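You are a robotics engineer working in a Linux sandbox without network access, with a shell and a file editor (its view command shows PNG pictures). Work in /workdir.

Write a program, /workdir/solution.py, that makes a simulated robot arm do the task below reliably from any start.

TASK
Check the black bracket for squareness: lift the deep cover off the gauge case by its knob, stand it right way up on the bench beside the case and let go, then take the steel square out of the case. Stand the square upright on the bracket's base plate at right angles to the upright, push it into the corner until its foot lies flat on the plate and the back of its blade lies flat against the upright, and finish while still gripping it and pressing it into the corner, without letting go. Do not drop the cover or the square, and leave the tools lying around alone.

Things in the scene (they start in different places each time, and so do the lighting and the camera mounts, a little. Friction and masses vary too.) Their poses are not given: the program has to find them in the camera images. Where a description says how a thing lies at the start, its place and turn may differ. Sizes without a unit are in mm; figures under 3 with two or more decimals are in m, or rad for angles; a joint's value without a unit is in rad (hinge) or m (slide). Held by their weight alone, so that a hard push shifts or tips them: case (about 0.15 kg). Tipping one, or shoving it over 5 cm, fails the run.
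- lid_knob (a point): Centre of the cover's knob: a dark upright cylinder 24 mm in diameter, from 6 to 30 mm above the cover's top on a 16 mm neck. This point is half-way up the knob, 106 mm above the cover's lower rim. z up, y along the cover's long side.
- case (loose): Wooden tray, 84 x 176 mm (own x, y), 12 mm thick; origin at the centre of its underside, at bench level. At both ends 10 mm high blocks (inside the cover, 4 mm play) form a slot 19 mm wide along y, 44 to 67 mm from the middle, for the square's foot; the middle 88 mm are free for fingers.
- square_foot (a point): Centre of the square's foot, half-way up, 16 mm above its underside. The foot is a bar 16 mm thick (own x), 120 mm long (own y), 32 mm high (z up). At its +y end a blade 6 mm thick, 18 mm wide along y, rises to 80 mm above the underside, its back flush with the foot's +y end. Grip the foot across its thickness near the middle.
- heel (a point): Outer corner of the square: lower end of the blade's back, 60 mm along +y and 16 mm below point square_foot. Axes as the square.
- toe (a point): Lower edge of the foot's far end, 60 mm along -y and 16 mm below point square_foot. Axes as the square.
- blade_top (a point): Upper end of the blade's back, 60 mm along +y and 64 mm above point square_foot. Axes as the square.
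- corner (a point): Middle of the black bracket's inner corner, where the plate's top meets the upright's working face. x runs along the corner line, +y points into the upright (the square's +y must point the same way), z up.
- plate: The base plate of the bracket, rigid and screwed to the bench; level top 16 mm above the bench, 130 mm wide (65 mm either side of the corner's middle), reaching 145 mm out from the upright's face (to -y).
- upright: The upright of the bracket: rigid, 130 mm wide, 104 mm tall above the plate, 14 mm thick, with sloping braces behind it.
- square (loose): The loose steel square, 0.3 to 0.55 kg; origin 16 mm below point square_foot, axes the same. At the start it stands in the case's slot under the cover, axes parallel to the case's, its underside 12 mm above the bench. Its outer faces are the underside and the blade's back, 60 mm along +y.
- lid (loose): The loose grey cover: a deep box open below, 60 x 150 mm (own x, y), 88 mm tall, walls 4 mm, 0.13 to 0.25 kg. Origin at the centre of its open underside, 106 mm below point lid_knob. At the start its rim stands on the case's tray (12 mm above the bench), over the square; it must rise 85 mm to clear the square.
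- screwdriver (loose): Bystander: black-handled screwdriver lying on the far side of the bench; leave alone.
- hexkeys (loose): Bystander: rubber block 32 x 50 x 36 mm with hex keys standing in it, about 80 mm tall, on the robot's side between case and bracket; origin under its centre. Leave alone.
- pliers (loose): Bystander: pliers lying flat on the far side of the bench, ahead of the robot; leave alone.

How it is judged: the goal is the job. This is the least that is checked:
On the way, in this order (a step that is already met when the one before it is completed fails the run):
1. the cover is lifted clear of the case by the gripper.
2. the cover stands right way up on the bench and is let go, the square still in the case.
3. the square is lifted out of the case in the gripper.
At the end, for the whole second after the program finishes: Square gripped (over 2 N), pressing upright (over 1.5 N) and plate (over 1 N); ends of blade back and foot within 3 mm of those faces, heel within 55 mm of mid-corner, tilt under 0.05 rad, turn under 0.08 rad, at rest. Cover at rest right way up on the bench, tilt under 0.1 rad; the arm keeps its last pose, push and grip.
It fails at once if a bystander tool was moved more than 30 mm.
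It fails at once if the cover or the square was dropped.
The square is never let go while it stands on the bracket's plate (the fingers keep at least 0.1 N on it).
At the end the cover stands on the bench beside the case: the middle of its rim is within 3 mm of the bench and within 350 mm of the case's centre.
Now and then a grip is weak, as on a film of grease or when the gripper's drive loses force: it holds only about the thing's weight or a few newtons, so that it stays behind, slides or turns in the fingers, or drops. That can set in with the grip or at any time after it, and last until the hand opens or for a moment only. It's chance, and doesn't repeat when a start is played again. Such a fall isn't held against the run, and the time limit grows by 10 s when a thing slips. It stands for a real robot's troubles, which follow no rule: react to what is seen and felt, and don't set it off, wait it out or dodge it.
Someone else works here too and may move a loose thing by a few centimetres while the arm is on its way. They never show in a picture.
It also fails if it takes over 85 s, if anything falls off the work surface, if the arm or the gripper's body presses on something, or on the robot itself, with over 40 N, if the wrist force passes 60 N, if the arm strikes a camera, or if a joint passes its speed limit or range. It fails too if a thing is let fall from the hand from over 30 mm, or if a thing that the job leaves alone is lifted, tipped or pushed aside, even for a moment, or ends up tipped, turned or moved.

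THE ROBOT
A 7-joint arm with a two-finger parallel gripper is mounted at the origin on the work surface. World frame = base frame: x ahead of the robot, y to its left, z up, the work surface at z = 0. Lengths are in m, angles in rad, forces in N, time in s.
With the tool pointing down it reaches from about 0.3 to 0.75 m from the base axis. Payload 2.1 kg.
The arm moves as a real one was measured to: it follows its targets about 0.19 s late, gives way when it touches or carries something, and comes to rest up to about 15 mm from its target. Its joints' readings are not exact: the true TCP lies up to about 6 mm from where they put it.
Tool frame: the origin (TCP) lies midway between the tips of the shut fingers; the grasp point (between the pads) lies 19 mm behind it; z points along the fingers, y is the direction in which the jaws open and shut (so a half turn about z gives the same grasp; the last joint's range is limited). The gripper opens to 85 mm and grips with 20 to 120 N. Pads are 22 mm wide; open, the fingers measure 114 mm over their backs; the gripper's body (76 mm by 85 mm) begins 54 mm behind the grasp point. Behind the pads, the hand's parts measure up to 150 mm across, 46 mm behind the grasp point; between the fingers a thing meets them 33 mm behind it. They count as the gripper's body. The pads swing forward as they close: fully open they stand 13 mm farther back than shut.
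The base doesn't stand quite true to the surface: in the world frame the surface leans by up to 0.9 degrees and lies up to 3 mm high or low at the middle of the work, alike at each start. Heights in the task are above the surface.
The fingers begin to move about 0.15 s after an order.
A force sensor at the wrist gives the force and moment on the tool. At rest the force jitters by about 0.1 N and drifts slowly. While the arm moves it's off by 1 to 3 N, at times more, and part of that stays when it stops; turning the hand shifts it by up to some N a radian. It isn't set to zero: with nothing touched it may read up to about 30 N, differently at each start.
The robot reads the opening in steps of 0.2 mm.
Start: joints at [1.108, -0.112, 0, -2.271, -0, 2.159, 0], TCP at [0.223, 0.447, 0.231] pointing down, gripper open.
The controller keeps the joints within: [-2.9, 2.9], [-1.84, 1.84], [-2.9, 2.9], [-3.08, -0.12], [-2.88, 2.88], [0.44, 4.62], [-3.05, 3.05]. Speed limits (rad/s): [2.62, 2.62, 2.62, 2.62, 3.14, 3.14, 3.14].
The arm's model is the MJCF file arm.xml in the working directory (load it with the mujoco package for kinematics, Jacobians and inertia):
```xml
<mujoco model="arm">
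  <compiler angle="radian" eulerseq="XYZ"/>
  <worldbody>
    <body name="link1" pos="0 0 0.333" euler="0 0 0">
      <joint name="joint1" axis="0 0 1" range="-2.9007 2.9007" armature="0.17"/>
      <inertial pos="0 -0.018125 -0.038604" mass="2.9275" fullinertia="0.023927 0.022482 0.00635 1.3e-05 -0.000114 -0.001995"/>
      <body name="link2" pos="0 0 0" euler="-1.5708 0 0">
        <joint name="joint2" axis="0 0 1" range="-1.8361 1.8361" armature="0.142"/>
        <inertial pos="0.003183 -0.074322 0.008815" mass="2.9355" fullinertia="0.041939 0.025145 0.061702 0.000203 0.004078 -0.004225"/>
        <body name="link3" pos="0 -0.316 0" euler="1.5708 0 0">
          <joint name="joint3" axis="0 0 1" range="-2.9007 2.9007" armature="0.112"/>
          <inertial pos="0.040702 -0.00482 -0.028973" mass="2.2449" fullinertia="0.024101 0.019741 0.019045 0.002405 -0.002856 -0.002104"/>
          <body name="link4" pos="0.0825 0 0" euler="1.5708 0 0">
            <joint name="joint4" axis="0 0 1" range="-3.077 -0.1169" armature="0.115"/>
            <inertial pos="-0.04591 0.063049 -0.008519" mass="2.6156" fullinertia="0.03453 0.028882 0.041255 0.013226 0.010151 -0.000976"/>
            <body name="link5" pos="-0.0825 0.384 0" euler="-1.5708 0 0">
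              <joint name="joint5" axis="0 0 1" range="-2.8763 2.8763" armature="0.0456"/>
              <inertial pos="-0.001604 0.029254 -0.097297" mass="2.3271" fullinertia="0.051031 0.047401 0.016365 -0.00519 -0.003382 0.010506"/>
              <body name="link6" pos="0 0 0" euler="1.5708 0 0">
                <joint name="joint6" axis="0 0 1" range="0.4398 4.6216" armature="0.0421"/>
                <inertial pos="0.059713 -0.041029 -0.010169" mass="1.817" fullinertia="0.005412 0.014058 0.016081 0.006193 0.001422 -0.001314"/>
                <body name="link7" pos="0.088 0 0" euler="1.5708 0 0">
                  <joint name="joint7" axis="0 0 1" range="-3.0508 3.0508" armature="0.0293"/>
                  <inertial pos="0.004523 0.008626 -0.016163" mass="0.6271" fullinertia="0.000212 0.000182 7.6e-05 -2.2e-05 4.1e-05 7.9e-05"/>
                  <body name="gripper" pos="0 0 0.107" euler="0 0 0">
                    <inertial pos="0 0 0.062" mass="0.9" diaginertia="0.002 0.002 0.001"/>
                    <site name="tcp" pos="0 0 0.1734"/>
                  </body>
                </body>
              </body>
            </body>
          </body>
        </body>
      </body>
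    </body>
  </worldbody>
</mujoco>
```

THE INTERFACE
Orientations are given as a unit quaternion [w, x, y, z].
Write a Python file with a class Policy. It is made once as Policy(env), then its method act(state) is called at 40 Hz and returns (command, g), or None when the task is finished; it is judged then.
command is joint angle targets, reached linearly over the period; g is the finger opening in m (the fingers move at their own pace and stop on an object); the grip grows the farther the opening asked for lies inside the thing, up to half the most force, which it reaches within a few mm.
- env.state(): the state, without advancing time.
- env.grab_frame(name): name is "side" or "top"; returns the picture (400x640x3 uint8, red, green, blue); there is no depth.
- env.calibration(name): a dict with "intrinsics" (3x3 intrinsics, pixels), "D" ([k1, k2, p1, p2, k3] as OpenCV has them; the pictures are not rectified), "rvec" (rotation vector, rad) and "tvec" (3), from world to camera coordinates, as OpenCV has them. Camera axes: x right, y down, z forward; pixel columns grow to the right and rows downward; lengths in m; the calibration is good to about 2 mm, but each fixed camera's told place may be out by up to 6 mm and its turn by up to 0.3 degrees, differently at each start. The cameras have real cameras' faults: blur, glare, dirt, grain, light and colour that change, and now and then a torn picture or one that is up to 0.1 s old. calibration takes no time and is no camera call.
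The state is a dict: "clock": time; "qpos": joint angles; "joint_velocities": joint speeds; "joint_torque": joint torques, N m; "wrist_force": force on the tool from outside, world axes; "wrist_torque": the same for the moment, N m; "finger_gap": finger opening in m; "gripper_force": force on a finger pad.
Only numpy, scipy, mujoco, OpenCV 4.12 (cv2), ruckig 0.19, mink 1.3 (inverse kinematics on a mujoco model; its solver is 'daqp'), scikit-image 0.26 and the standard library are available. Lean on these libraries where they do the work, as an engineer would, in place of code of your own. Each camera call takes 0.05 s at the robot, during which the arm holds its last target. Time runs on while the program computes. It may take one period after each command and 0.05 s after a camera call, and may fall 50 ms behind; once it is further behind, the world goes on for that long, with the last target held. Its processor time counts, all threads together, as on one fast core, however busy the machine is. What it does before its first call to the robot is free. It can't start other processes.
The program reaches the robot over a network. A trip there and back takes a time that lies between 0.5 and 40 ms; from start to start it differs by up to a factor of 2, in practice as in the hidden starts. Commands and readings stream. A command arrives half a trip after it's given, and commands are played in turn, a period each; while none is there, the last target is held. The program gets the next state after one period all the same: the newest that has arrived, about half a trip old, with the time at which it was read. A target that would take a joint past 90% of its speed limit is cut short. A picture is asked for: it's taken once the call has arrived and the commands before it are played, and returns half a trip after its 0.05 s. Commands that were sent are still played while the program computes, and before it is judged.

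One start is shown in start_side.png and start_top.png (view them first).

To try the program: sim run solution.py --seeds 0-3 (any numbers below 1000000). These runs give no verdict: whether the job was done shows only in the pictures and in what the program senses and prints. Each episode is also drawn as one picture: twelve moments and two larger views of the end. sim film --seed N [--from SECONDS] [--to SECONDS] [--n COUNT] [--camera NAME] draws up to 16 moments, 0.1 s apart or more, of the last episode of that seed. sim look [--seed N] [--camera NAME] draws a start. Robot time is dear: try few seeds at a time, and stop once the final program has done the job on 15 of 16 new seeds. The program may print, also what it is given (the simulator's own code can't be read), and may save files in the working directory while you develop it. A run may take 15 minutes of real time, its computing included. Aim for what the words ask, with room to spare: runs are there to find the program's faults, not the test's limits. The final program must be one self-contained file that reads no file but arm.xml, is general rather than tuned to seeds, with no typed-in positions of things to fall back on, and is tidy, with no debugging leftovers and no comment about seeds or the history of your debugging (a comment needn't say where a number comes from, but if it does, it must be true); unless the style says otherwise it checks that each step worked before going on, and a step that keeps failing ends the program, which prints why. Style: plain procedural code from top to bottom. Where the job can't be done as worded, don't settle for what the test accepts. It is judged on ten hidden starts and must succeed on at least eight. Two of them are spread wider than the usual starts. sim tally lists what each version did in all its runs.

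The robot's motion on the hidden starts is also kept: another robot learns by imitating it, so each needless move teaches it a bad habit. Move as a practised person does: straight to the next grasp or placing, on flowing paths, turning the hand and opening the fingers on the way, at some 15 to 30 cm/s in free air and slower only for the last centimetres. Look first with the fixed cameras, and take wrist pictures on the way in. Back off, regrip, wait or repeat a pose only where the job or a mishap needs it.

View /workdir/start_side.png

View /workdir/start_top.png

```bash
cd /workdir; ls -la; sim --help; sim run --help; sim look --help; sim film --help; nproc; python -V
```

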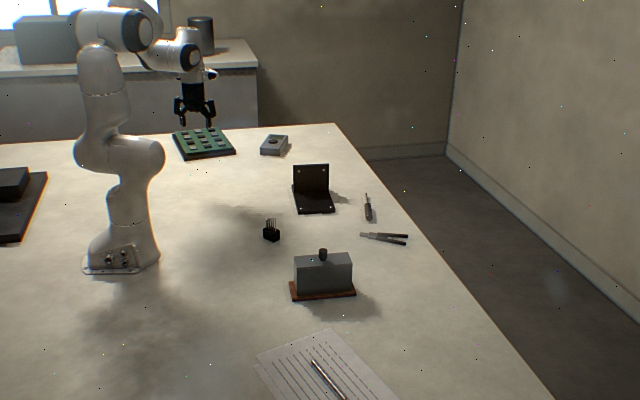

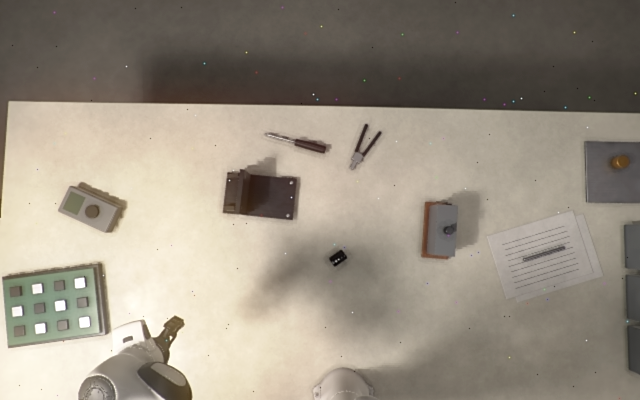

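```text
total 580
drwxr-xr-x  3 agent agent   4096 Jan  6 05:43 .
drwxr-xr-x 23 root  root    4096 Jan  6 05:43 ..
-rw-r--r--  1 agent agent   2518 Jan  1  1970 arm.xml
drwxr-xr-x  2 agent agent   4096 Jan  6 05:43 pics
-rw-r--r--  1 agent agent 319107 Jan  1  1970 start_side.png
-rw-r--r--  1 agent agent 254857 Jan  1  1970 start_top.png
usage: sim [-h] {run,look,film,tally} ...

positional arguments:
  {run,look,film,tally}

options:
  -h, --help            show this help message and exit
usage: sim run [-h] [--seeds SEEDS] [--film] program

positional arguments:
  program

options:
  -h, --help     show this help message and exit
  --seeds SEEDS
  --film
usage: sim look [-h] [--seed SEED] [--camera CAMERA]

options:
  -h, --help       show this help message and exit
  --seed SEED
  --camera CAMERA
usage: sim film [-h] [--seed SEED] [--from START] [--to STOP] [--n N]
                [--camera CAMERA]

options:
  -h, --help       show this help message and exit
  --seed SEED
  --from START
  --to STOP
  --n N
  --camera CAMERA
4
Python 3.13.15
```

```bash
cd /workdir; ls -la pics; sim tally; sim look --seed 1; sim look --seed 2 --camera top; ls -la . pics
```

```text
total 8
drwxr-xr-x 2 agent agent 4096 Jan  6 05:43 .
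drwxr-xr-x 3 agent agent 4096 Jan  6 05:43 ..
no runs yet
picture: /workdir/pics/look_1.png
picture: /workdir/pics/look_2.png
.:
total 580
drwxr-xr-x  3 agent agent   4096 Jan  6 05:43 .
drwxr-xr-x 23 root  root    4096 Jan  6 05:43 ..
-rw-r--r--  1 agent agent   2518 Jan  1  1970 arm.xml
drwxr-xr-x  2 agent agent   4096 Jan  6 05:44 pics
-rw-r--r--  1 agent agent 319107 Jan  1  1970 start_side.png
-rw-r--r--  1 agent agent 254857 Jan  1  1970 start_top.png

pics:
total 608
drwxr-xr-x 2 agent agent   4096 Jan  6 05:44 .
drwxr-xr-x 3 agent agent   4096 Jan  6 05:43 ..
-rw-r--r-- 1 agent agent 265957 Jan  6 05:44 look_1.png
-rw-r--r-- 1 agent agent 346936 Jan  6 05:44 look_2.png
```

View /workdir/pics/look_1.png

View /workdir/pics/look_2.png

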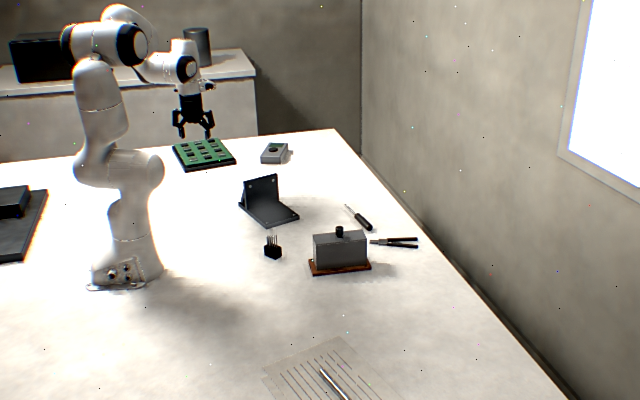

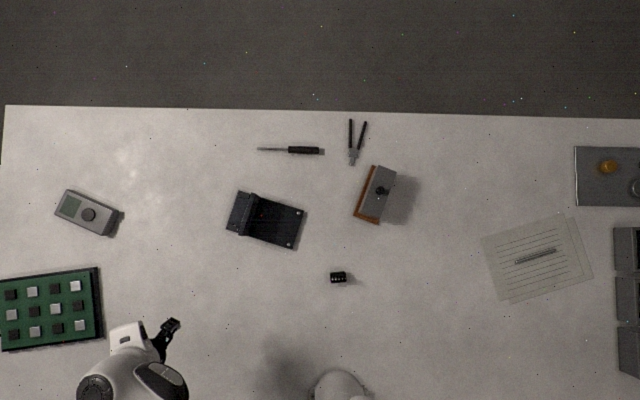

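```bash
cd /workdir; mkdir -p data dev; cat > dev/capture.py <<'E'
import numpy as np, pickle, time, os
class Policy:
    def __init__(s, env):
        s.env=env; d={'cal':{n:env.calibration(n) for n in('side','top')},'fr':{'side':[],'top':[]}}
        d['state']=env.state()
        for i in range(3):
            for n in('side','top'): d['fr'][n].append(env.grab_frame(n))
        print(d['cal'],d['state'],env.state()['clock'])
        print([a for a in dir(env) if not a.startswith('_')])
        k=0
        while os.path.exists(f'/workdir/data/cap{k}.pkl'): k+=1
        pickle.dump(d,open(f'/workdir/data/cap{k}.pkl','wb')); print('saved',k)
    def act(s,state): return None
E
time sim run dev/capture.py --seeds 0-1; ls data pics
```

```text
seed 0: ran (1.77 s)
  peaks (forces smoothed over 0.04 s; joint_speed as a share of its limit): {'wrist_N': 0.04, 'joint_speed': 0.0}
  printed:
    {'side': {'intrinsics': array([[590. ,   0. , 324.4],
           [  0. , 590. , 206.8],
           [  0. ,   0. ,   1. ]]), 'D': array([0., 0., 0., 0., 0.]), 'rvec': array([ 2.01138766, -0.24107435,  0.1489332 ]), 'tvec': array([-0.56254289,  0.16826564,  1.75834049])}, 'top': {'intrinsics': array([[391.97,   0.  , 324.31],
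           [  0.  , 391.51, 203.04],
           [  0.  ,   0.  ,   1.  ]]), 'D': array([-5.293e-02,  5.821e-02,  7.000e-05,  2.400e-04, -1.911e-02]), 'rvec': array([ 2.18167997, -2.19739976,  0.07797967]), 'tvec': array([0.05759329, 0.59582933, 1.19323851])}} {'clock': 0.0, 'qpos': array([ 1.10799189e+00, -1.11951838e-01, -3.86835139e-06, -2.27025808e+00,
           -8.64446830e-08,  2.15918971e+00,  1.53176575e-05]), 'joint_velocities': array([-1.13769649e-03, -3.79281300e-05, -6.34928906e-04,  2.75189971e-04,
            7.25667845e-04,  1.31480657e-03,  2.06893493e-04]), 'joint_torque': array([ -0.24119094, -26.43510214,  -0.35456212,  22.7956191 ,
             0.66498654,   2.38465187,  -0.03537315]), 'wrist_force': array([  9.16531462,  17.81973428, -29.86106721]), 'wrist_torque': array([ 0.4056011 , -0.54554683, -0.20263325]), 'gripper_force': 0.0, 'finger_gap': 0.085461} 0.4583
    ['Unreachable', 'calibration', 'grab_frame', 'state']
    saved 1
seed 1: ran (1.77 s)
  peaks (forces smoothed over 0.04 s; joint_speed as a share of its limit): {'wrist_N': 0.04, 'joint_speed': 0.0}
  printed:
    {'side': {'intrinsics': array([[590. ,   0. , 324.4],
           [  0. , 590. , 206.8],
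           [  0. ,   0. ,   1. ]]), 'D': array([0., 0., 0., 0., 0.]), 'rvec': array([ 2.01525654, -0.2797257 ,  0.12484075]), 'tvec': array([-0.55246444,  0.19090712,  1.7537663 ])}, 'top': {'intrinsics': array([[391.97,   0.  , 324.31],
           [  0.  , 391.51, 203.04],
           [  0.  ,   0.  ,   1.  ]]), 'D': array([-5.293e-02,  5.821e-02,  7.000e-05,  2.400e-04, -1.911e-02]), 'rvec': array([ 2.16047208, -2.20446192,  0.08415455]), 'tvec': array([0.07993841, 0.59079391, 1.20964446])}} {'clock': 0.0, 'qpos': array([ 1.10800171e+00, -1.11942836e-01, -1.75669867e-05, -2.27026786e+00,
            2.68834885e-06,  2.15921569e+00, -4.09763691e-06]), 'joint_velocities': array([-0.00099307,  0.00032937,  0.00125201,  0.0011308 ,  0.00084982,
            0.00056408,  0.00049024]), 'joint_torque': array([ -0.24003757, -26.42651997,  -0.35043636,  22.8058352 ,
             0.67263142,   2.38794802,  -0.03550752]), 'wrist_force': array([  2.71001348, -16.84262378,  -7.69615565]), 'wrist_torque': array([-0.18054373,  0.06514258, -0.21956436]), 'gripper_force': 0.0, 'finger_gap': 0.085461} 0.4583
    ['Unreachable', 'calibration', 'grab_frame', 'state']
    saved 0
2 run
data:
cap0.pkl
cap1.pkl

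pics:
look_1.png
look_2.png

real	0m7.291s
user	0m0.023s
sys	0m0.019s
```

```bash
cd /workdir; mv data/cap1.pkl data/s0.pkl; mv data/cap0.pkl data/s1.pkl; cat > dev/capture.py <<'E'
import numpy as np, pickle
class Policy:
    def __init__(s, env):
        s.env=env; d={'cal':{n:env.calibration(n) for n in('side','top')},'fr':{'side':[],'top':[]}}
        d['state']=env.state()
        for i in range(3):
            for n in('side','top'): d['fr'][n].append(env.grab_frame(n))
        k=int(abs(d['cal']['top']['tvec'][0])*1e8)
        pickle.dump(d,open(f'/workdir/data/cap{k}.pkl','wb')); print('saved',k)
    def act(s,state): return None
E
sim run dev/capture.py --seeds 2-19 > /tmp/o.txt; python - <<'E'
import re,os
t=open('/tmp/o.txt').read()
for s,k in re.findall(r'seed (\d+):.*?saved (\d+)',t,re.S): os.rename(f'data/cap{k}.pkl',f'data/s{s}.pkl')
E
ls data pics; tail -5 /tmp/o.txt
cat > dev/mont.py <<'E'
import pickle,cv2,numpy as np
for cam,(x0,x1,y0,y1) in (('top',(190,510,100,320)),('side',(180,500,130,350))):
    ims=[]
    for s in range(20):
        d=pickle.load(open(f'data/s{s}.pkl','rb'))
        im=d['fr'][cam][0][y0:y1,x0:x1,::-1].copy()
        cv2.putText(im,str(s),(5,15),0,0.5,(0,0,255))
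        ims.append(im)
    cv2.imwrite(f'pics/m_{cam}.png',np.vstack([np.hstack(ims[i:i+5]) for i in range(0,20,5)]))
E
python dev/mont.py
```

View /workdir/pics/m_top.png

View /workdir/pics/m_side.png

```text
data:
s0.pkl
s1.pkl
s10.pkl
s11.pkl
s12.pkl
s13.pkl
s14.pkl
s15.pkl
s16.pkl
s17.pkl
s18.pkl
s19.pkl
s2.pkl
s3.pkl
s4.pkl
s5.pkl
s6.pkl
s7.pkl
s8.pkl
s9.pkl

pics:
look_1.png
look_2.png
seed 19: ran (1.74 s)
  peaks (forces smoothed over 0.04 s; joint_speed as a share of its limit): {'wrist_N': 0.04, 'joint_speed': 0.0}
  printed:
    saved 5273418
18 run
```

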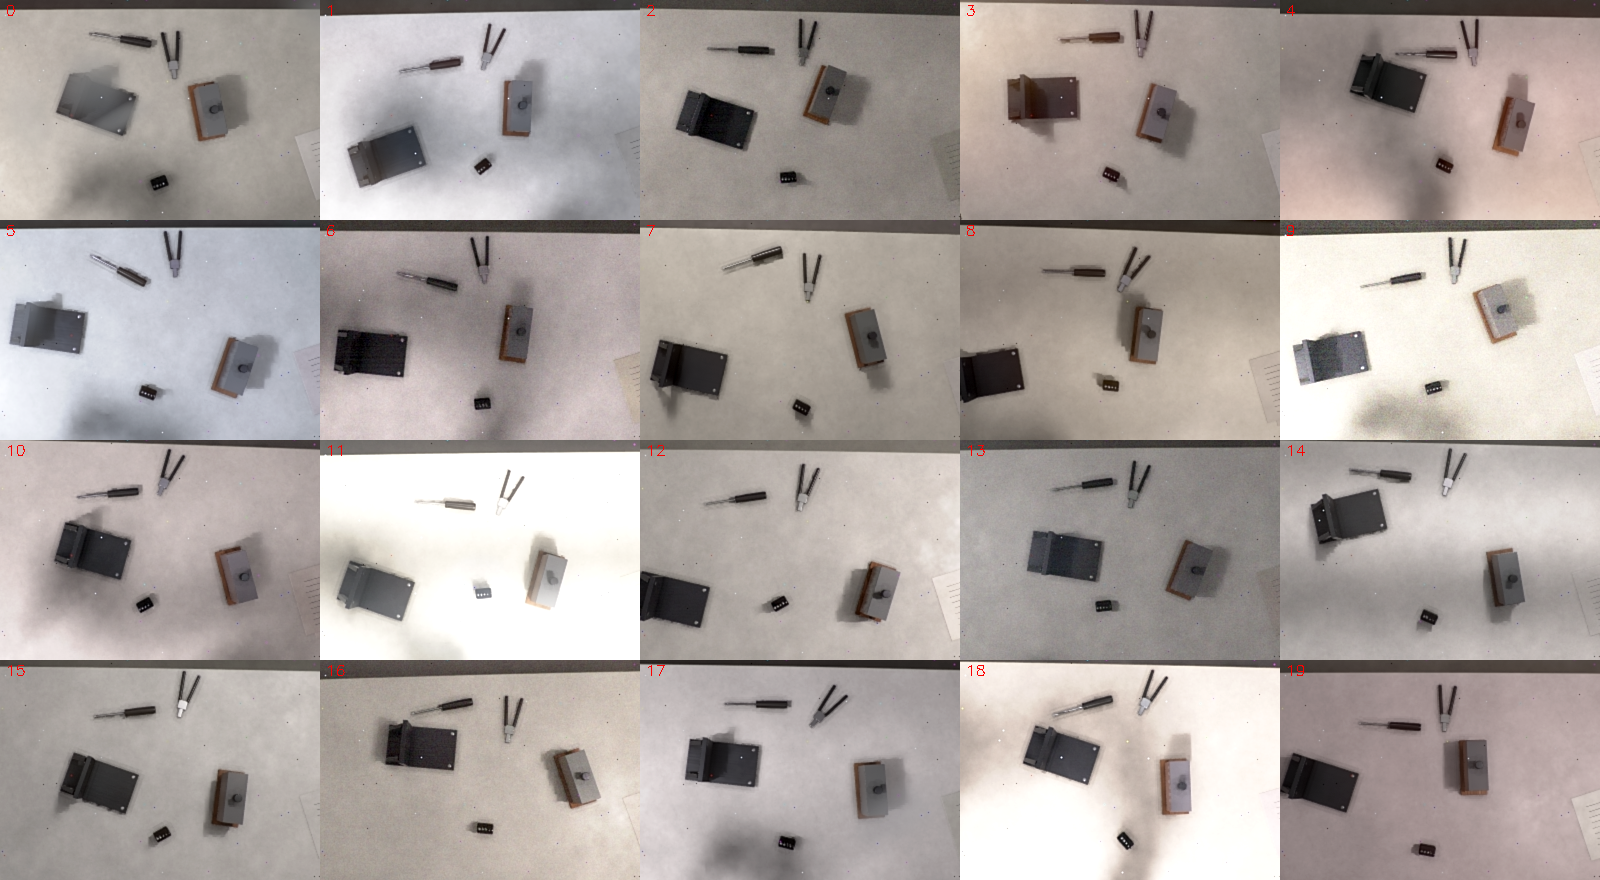

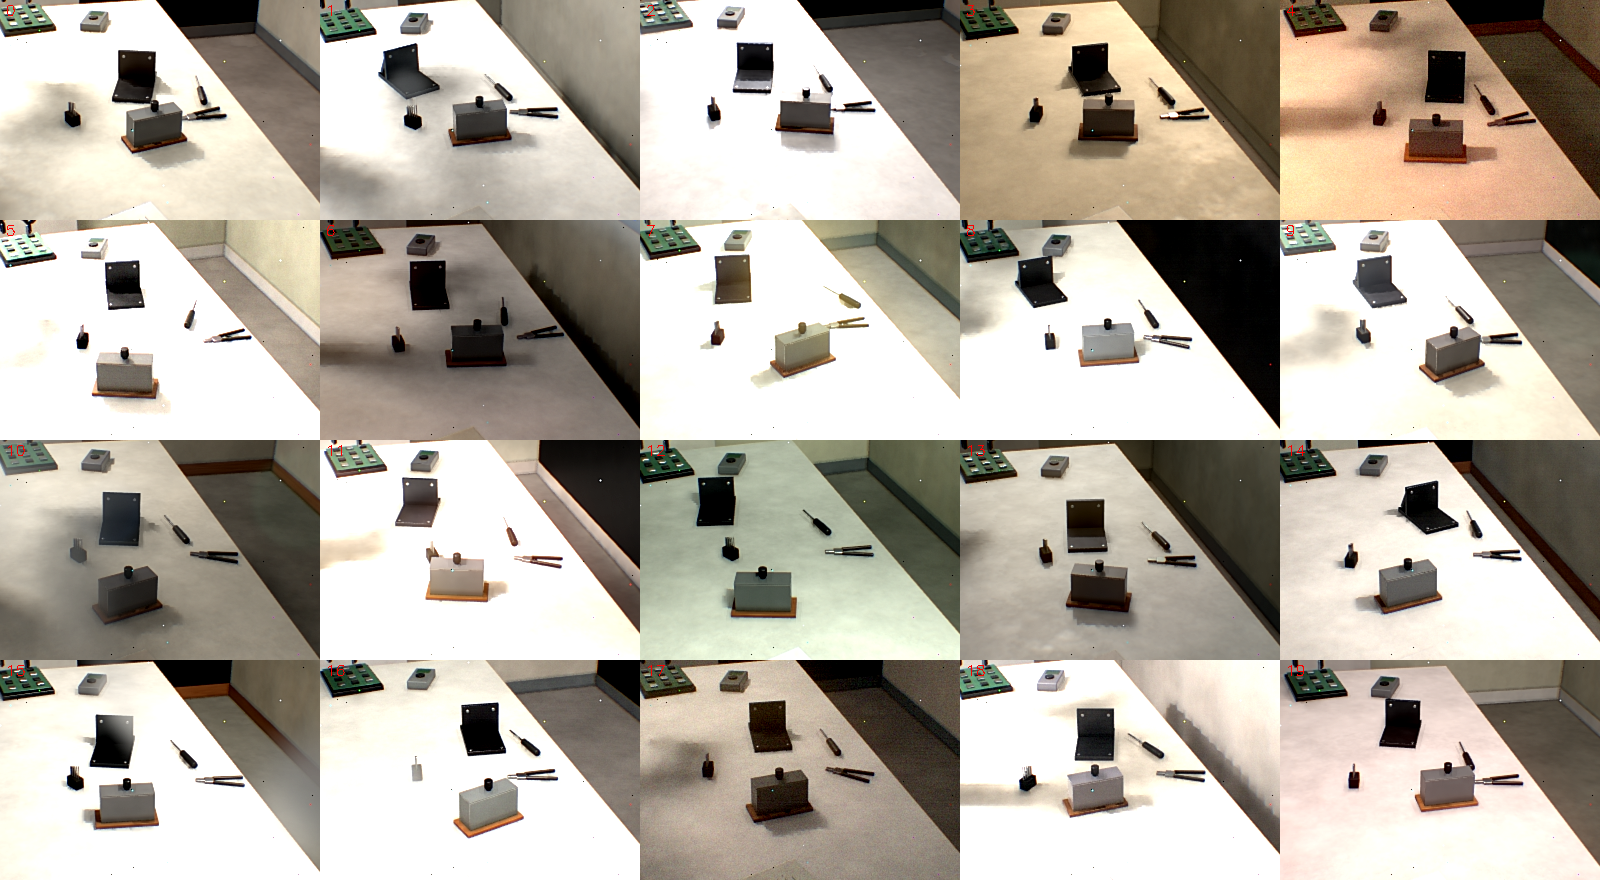

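```bash
cd /workdir; cat > dev/zoom.py <<'E'
import pickle,cv2,numpy as np
def crop(s,cam,x,y,r=50,k=8):
    d=pickle.load(open(f'data/s{s}.pkl','rb'))
    im=np.mean(d['fr'][cam],0)[y-r:y+r,x-r:x+r,::-1]
    im=(255*(im/255)**0.6).astype(np.uint8)
    return cv2.resize(im,(500,500),interpolation=cv2.INTER_CUBIC)
a=[crop(14,'top',260,178),crop(15,'top',290,222),crop(15,'top',420,238)]
b=[crop(1,'side',268,200),crop(14,'side',330,198),crop(14,'side',308,278)]
cv2.imwrite('pics/z.png',np.vstack([np.hstack(a),np.hstack(b)]))
d=pickle.load(open('data/s0.pkl','rb'))
for n,c in d['cal'].items():
    R=cv2.Rodrigues(c['rvec'])[0]; print(n,-R.T@c['tvec'],R[2])
E
python dev/zoom.py
```

View /workdir/pics/z.png

```text
side [ 0.19289944 -1.5987996   0.91823677] [ 0.21118793  0.87452198 -0.43659015]
top [0.51527998 0.05894353 1.23010565] [ 0.06673161 -0.00464079 -0.99776017]
```

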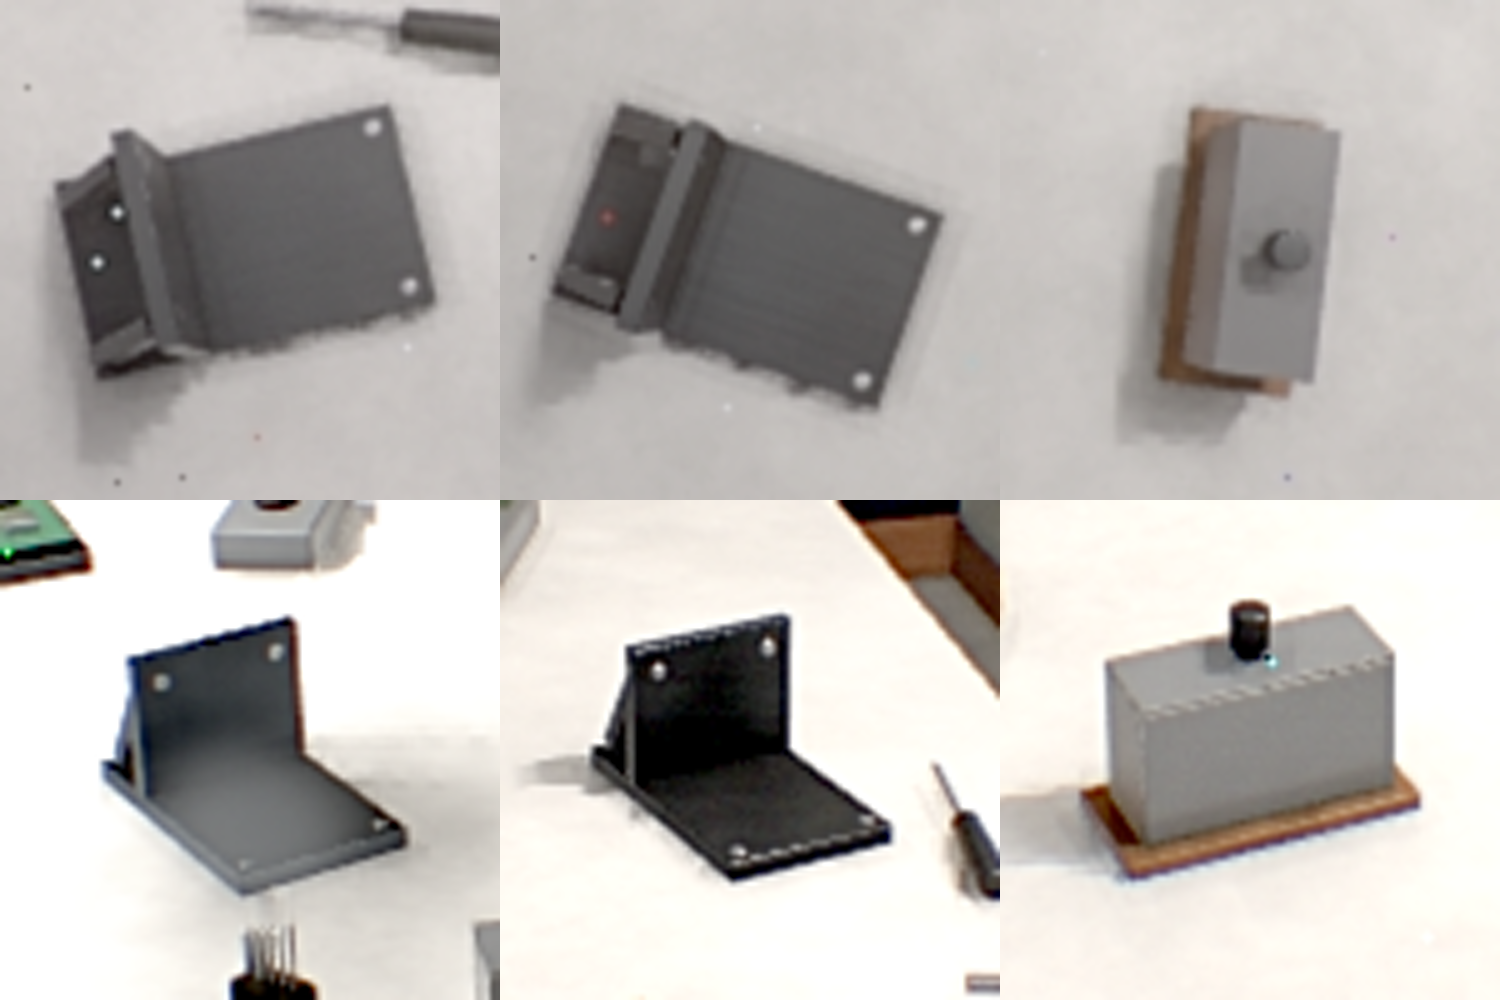

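```bash
cd /workdir; cat > dev/vis.py <<'E'
import numpy as np, cv2, itertools
from scipy.spatial.transform import Rotation
cv2.setNumThreads(1)

def box(x0,x1,y0,y1,z0,z1): return np.array([[x0,y0,z0],[x1,y1,z1]])/1000.
TRAY=[box(-42,42,-88,88,0,12)]
def lift(bs,dz): return [b+[0,0,dz] for b in bs]
LIDB=[box(-30,30,-75,75,0,88),box(-10.5,10.5,-10.5,10.5,94,118)]
SQB=[box(-8,8,-60,60,0,32),box(-3,3,42,60,32,80)]
def rz(a):
    c,s=np.cos(a),np.sin(a); return np.array([[c,-s,0],[s,c,0],[0,0,1.]])
def make_model(boxes,step=0.008):
    pts,dirs=[],[]
    for b in boxes:
        for ax in range(3):
            n=max(1,int(round((b[1,ax]-b[0,ax])/step)))
            o=[i for i in range(3) if i!=ax]
            for i,j in itertools.product((0,1),(0,1)):
                p=np.zeros((n,3)); p[:,ax]=b[0,ax]+(np.arange(n)+.5)/n*(b[1,ax]-b[0,ax])
                p[:,o[0]]=b[i,o[0]]; p[:,o[1]]=b[j,o[1]]
                pts.append(p); dirs.append(np.tile(np.eye(3)[ax],(n,1)))
    return dict(boxes=np.array(boxes),pts=np.vstack(pts),dirs=np.vstack(dirs))
def make_camera(cal):
    K=np.array(cal['intrinsics']); R=cv2.Rodrigues(np.array(cal['rvec']))[0]; t=np.array(cal['tvec'])
    return dict(K=K,R=R,t=t,eye=-R.T@t,shift=np.zeros(2),maps=cv2.initUndistortRectifyMap(K,np.array(cal['D']),None,K,(640,400),cv2.CV_32FC1))
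def project(cam,p):
    h=(p@cam['R'].T+cam['t'])@cam['K'].T
    return h[...,:2]/h[...,2:]+cam['shift']
def make_view(cam,img):
    im=cv2.remap(img,*cam['maps'],cv2.INTER_LINEAR,borderMode=cv2.BORDER_REPLICATE).astype(np.float32)
    im=cv2.GaussianBlur(np.sqrt(im+8),(0,0),0.6)
    gx=cv2.Sobel(im,-1,1,0,scale=1/8); gy=cv2.Sobel(im,-1,0,1,scale=1/8)
    one=np.ones((1,3),np.float32)
    xx,yy,xy=(cv2.transform(a*b,one) for a,b in((gx,gx),(gy,gy),(gx,gy)))
    e=xx+yy
    tau=0.04+4*np.median(e[::4,::4])
    f=cv2.merge([(xx-yy)/(e+tau),2*xy/(e+tau)])
    return dict(cam=cam,im=im,field=f,tensor=cv2.merge([xx,yy,xy]),tau=tau)
def visible(model,R,p,cam):
    eye=R.T@(cam['eye']-p); P=model['pts']; d=eye-P; d[np.abs(d)<1e-9]=1e-9
    lo=(model['boxes'][:,None,0]+2e-4-P)/d; hi=(model['boxes'][:,None,1]-2e-4-P)/d
    tn=np.minimum(lo,hi).max(2); tf=np.maximum(lo,hi).min(2)
    ok=~((tf>np.maximum(tn,0))).any(0)
    w=P[ok]@R.T+p; uv=project(cam,w); t=project(cam,w+1e-3*model['dirs'][ok]@R.T)-uv
    L=np.linalg.norm(t,axis=1); n=np.c_[-t[:,1],t[:,0]]/(L[:,None]+1e-12)
    wt=L/L.max()
    return w,uv,n,wt
def sample(img,uv):
    return cv2.remap(img,uv.astype(np.float32),None,cv2.INTER_LINEAR)
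def grid_search(views,model,centre,offsets,yaws,blur,thin=1):
    out=np.zeros((len(yaws),len(offsets)))
    for v in views:
        cam=v['cam']; f=cv2.GaussianBlur(v['field'],(0,0),blur); A=cam['K']@cam['R']
        o=(offsets@A.T).astype(np.float32)
        for i,a in enumerate(yaws):
            w,uv,n,wt=(x[::thin] for x in visible(model,rz(a),centre,cam))
            h=(w@A.T+cam['K']@cam['t']).astype(np.float32)
            z=o[:,None,2]+h[:,2]
            s=cv2.remap(f,(o[:,None,0]+h[:,0])/z+np.float32(cam['shift'][0]),(o[:,None,1]+h[:,1])/z+np.float32(cam['shift'][1]),cv2.INTER_NEAREST)
            k=np.c_[n[:,0]**2-n[:,1]**2,2*n[:,0]*n[:,1]]*wt[:,None]/wt.sum()
            out[i]+=s.reshape(len(offsets),-1)@k.ravel().astype(np.float32)
    return out/len(views)
def grid(x0,x1,y0,y1,step):
    return np.array([(x,y,0) for x in np.arange(x0,x1+1e-6,step) for y in np.arange(y0,y1+1e-6,step)])
def refine(views,model,p,yaw,shift_sigma=2.,reaches=(4,3,2,1.5,1.5)):
    p=p.copy(); sh=np.zeros((len(views),2)); nv=len(views)
    for reach in reaches:
        H=np.diag(np.r_[1e2,1e2,1,np.full(2*nv,1/shift_sigma**2)]); g=np.r_[0,0,0,-sh.ravel()/shift_sigma**2]
        for k,v in enumerate(views):
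            cam=v['cam']; w,uv,n,wt=visible(model,rz(yaw),p,cam)
            s=np.arange(-reach-.5,reach+.51,.5)
            T=sample(v['tensor'],(uv+sh[k])[:,None]+s[None,:,None]*n[:,None])
            e=T[...,0]*n[:,:1]**2+T[...,1]*n[:,1:]**2+2*T[...,2]*n[:,:1]*n[:,1:]
            q=np.maximum(2*e-T[...,0]-T[...,1],0)/(T[...,0]+T[...,1]+v['tau'])
            m=np.sqrt(np.maximum(e,0))
            peak=(m[:,1:-1]>=m[:,:-2])&(m[:,1:-1]>m[:,2:])
            val=peak*q[:,1:-1]*np.exp(-.5*(s[1:-1]/reach)**2)
            j=val.argmax(1); r=np.arange(len(j)); a,b,c=m[r,j],m[r,j+1],m[r,j+2]
            res=s[j+1]+.25*np.clip((a-c)/np.minimum(a-2*b+c,-1e-9),-1,1)
            W=wt*val[r,j]/(1+(res/(.4*reach))**2)
            J=np.zeros((len(w),3+2*nv))
            for i,d in enumerate((np.array([1.,0,0]),np.array([0,1.,0]),np.cross([0,0,1.],w-p))):
                J[:,i]=((project(cam,w+1e-4*d)-uv)*n).sum(1)/1e-4
            J[:,3+2*k:5+2*k]=n
            H+=J.T@(W[:,None]*J); g+=J.T@(W*res)
        d=np.linalg.solve(H,g); p[:2]+=d[:2]; yaw+=d[2]; sh+=d[3:].reshape(-1,2)
    sc=[]
    for k,v in enumerate(views):
        w,uv,n,wt=visible(model,rz(yaw),p,v['cam']); f=sample(v['field'],(uv+sh[k])[None])[0]
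        sc.append((wt*(f[:,0]*(n[:,0]**2-n[:,1]**2)+f[:,1]*2*n[:,0]*n[:,1])).sum()/wt.sum())
    return p,yaw,sh,np.array(sc)
def find(views,model,centre,offsets,yaws,blur,n=6,**kw):
    S=grid_search(views,model,centre,offsets,yaws,blur,2)
    res=[]
    for _ in range(n):
        i,j=np.unravel_index(S.argmax(),S.shape)
        res.append(refine(views,model,centre+offsets[j],yaws[i],**kw)+(S[i,j],))
        S[np.ix_(np.abs(yaws-yaws[i])<.25,np.linalg.norm(offsets-offsets[j],axis=1)<.018)]=-9
    return sorted(res,key=lambda r:-r[3].mean())
def draw(img,cam,model,p,yaw,sh,r=50,k=4,R=None):
    im=cv2.remap(img,*cam['maps'],cv2.INTER_LINEAR)
    w,uv,n,wt=visible(model,rz(yaw) if R is None else R,p,cam); uv=uv+sh
    c=np.round(uv.mean(0)).astype(int)
    im=cv2.copyMakeBorder(im,r,r,r,r,0)[c[1]:c[1]+2*r,c[0]:c[0]+2*r,::-1]
    im=cv2.resize((255*(im/255)**.7).astype(np.uint8),None,fx=k,fy=k,interpolation=cv2.INTER_CUBIC)
    for u in (uv-c+r+.5)*k-.5: cv2.circle(im,tuple(np.round(u).astype(int)),1,(0,255,0),-1)
    return im
E
cat > dev/t1.py <<'E'
import sys,pickle,time; sys.path.insert(0,'dev')
from vis import *
np.set_printoptions(precision=3,suppress=True,linewidth=200)
CASE=make_model(TRAY+lift(LIDB,.012)); BR=make_model([box(-65,65,-145,60,0,16),box(-65,65,0,14,16,120)])
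ims=[]
for s in range(20):
    d=pickle.load(open(f'data/s{s}.pkl','rb'))
    cams=[make_camera(d['cal'][n]) for n in('top','side')]
    t=time.process_time()
    views=[make_view(c,d['fr'][n][0]) for c,n in zip(cams,('top','side'))]
    t1=time.process_time()
    row=[]
    for m,yaws in((CASE,np.arange(0,np.pi,.16)),(BR,np.arange(-np.pi,np.pi,.16))):
        r=find(views,m,np.array([.55,0,0]),grid(-.25,.25,-.48,.48,.012),yaws,2.)
        p,yaw,sh,sc,c=r[0]
        other=[x for x in r if np.linalg.norm(x[0]-p)>.01]
        print(s,p[:2],round(yaw,3),sh.ravel().round(1),sc,round(c,3),[i for i,x in enumerate(sorted(r,key=lambda x:-x[4])) if x is r[0]],other[0][3] if other else None)
        row+=[draw(d['fr'][n][0],c,m,p,yaw,h,r=48) for c,n,h in zip(cams,('top','side'),sh)]
    ims.append(np.hstack(row))
print(t1-t,time.process_time()-t1)
cv2.imwrite('pics/z.png',np.vstack(ims[:3]))
E
OPENBLAS_NUM_THREADS=1 python dev/t1.py
```

View /workdir/pics/z.png

```text
0 [ 0.568 -0.168] 1.746 [ 1.1 -0.8 -0.8  2. ] [0.659 0.737] 0.421 [0] [0.324 0.665]
0 [0.602 0.201] -0.34 [ 1.1 -0.4 -1.1  0.5] [0.347 0.817] 0.35 [0] [0.389 0.484]
1 [ 0.578 -0.129] 1.499 [-0.1  1.1  1.3  0.6] [0.733 0.45 ] 0.395 [0] [0.209 0.738]
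1 [0.422 0.316] 0.312 [-0.9  0.9  1.   2.1] [0.622 0.719] 0.309 [1] [0.522 0.72 ]
2 [ 0.631 -0.101] 1.219 [ 1.6  0.2 -0.6  0.2] [0.771 0.688] 0.428 [0] [0.393 0.444]
2 [0.554 0.281] -0.282 [ 1.8  0.2 -1.   0.4] [0.632 0.907] 0.509 [0] [0.41 0.91]
3 [ 0.552 -0.114] 1.292 [0.5 1.  0.  2.5] [0.72  0.797] 0.442 [0] [0.471 0.443]
3 [0.586 0.271] 0.048 [-0.6 -0.1 -0.5  1.2] [0.611 0.772] 0.369 [0] [0.399 0.766]
4 [ 0.533 -0.233] 1.301 [ 0.8  0.8 -0.   1.5] [0.755 0.711] 0.47 [0] [0.511 0.394]
4 [0.671 0.189] -0.297 [ 3.5  0.9 -0.4 -0.3] [0.533 0.745] 0.379 [1] [0.45  0.752]
5 [ 0.445 -0.247] 1.206 [ 1.5  1.  -0.5  0.5] [0.707 0.749] 0.449 [0] [0.513 0.484]
5 [0.577 0.36 ] -0.158 [ 1.3 -0.  -0.6 -1.1] [0.545 0.804] 0.398 [1] [0.373 0.797]
6 [ 0.573 -0.137] 1.44 [1.5 1.6 0.2 0.4] [0.701 0.717] 0.44 [0] [0.507 0.346]
6 [0.506 0.342] -0.087 [ 2.1  1.1  0.9 -1.5] [0.434 0.77 ] 0.323 [1] [0.413 0.778]
7 [ 0.555 -0.194] 1.832 [ 3.  -0.  -0.9  1.5] [0.743 0.657] 0.467 [0] [0.47  0.319]
7 [0.452 0.381] -0.189 [ 1.5 -0.  -1.8  0. ] [0.7   0.776] 0.418 [1] [0.615 0.769]
8 [ 0.557 -0.114] 1.463 [ 1.1 -0.2  0.4  2.6] [0.777 0.709] 0.478 [0] [0.231 0.734]
8 [0.416 0.417] 0.196 [ 0.5 -0.1 -0.4  2.2] [0.706 0.805] 0.332 [1] [0.584 0.793]
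9 [ 0.625 -0.191] 1.908 [ 1.3 -1.5 -2.8  1.5] [0.686 0.685] 0.363 [0] [0.357 0.642]
9 [0.487 0.369] 0.193 [ 1.5 -2.2 -3.   0.6] [0.536 0.782] 0.276 [1] [0.38  0.776]
10 [ 0.474 -0.264] 1.768 [ 0.4  0.2 -0.4 -0.2] [0.569 0.563] 0.367 [0] [0.5   0.294]
10 [0.552 0.23 ] -0.251 [ 0.1 -0.8 -0.9 -0.2] [0.448 0.753] 0.404 [0] [0.555 0.533]
11 [ 0.476 -0.207] 1.285 [ 1.   0.9  0.5 -0.4] [0.718 0.759] 0.427 [0] [0.383 0.514]
11 [0.457 0.365] -0.327 [ 1.   0.8  0.6 -0.8] [0.579 0.772] 0.374 [1] [0.375 0.782]
12 [ 0.436 -0.259] 1.27 [ 0.4  0.2 -0.3  1.3] [0.584 0.72 ] 0.445 [0] [0.658 0.332]
12 [0.421 0.414] -0.225 [ 0.1 -1.5 -2.7  0.3] [0.667 0.74 ] 0.333 [1] [0.322 0.654]
13 [ 0.502 -0.227] 1.168 [ 0.2 -0.8 -1.7  1. ] [0.686 0.737] 0.396 [0] [0.34  0.426]
13 [0.553 0.191] -0.175 [ 1.2 -1.2 -1.3 -0.3] [0.48  0.912] 0.406 [0] [0.46 0.92]
14 [ 0.47  -0.226] 1.752 [ 0.5  0.3 -0.4  2.2] [0.78  0.637] 0.455 [0] [0.379 0.703]
14 [0.641 0.299] 0.248 [-0.6  0.  -0.6  2. ] [0.641 0.687] 0.357 [1] [0.479 0.739]
15 [ 0.479 -0.219] 1.454 [ 0.2  0.4 -0.6  1.5] [0.766 0.723] 0.471 [0] [0.332 0.691]
15 [0.532 0.225] -0.32 [0.5 0.6 0.1 1.2] [0.723 0.755] 0.415 [0] [0.565 0.284]
16 [ 0.553 -0.302] 1.861 [1.4 0.8 0.1 1.2] [0.735 0.72 ] 0.425 [0] [0.281 0.581]
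16 [0.662 0.213] -0.112 [ 0.2  0.  -0.1 -0.2] [0.635 0.776] 0.452 [0] [0.47  0.751]
17 [ 0.504 -0.215] 1.653 [-0.1  1.2  0.4  2. ] [0.707 0.658] 0.379 [0] [0.415 0.279]
17 [0.579 0.271] -0.093 [-1.1  0.2  0.1  0. ] [0.562 0.781] 0.394 [1] [0.434 0.753]
18 [ 0.507 -0.163] 1.619 [ 0.3  0.7 -0.3  0.7] [0.583 0.707] 0.507 [0] [0.395 0.468]
18 [0.611 0.234] -0.294 [ 1.  -0.1 -1.   0.4] [0.381 0.832] 0.43 [0] [0.468 0.574]
19 [ 0.592 -0.128] 1.603 [ 0.7 -0.  -0.8  1.7] [0.739 0.681] 0.482 [0] [0.45  0.389]
19 [0.553 0.389] -0.309 [ 0.1  0.2 -0.9  0.3] [0.758 0.773] 0.315 [5] [0.629 0.777]
0.022818918000000465 0.6377719749999997
```

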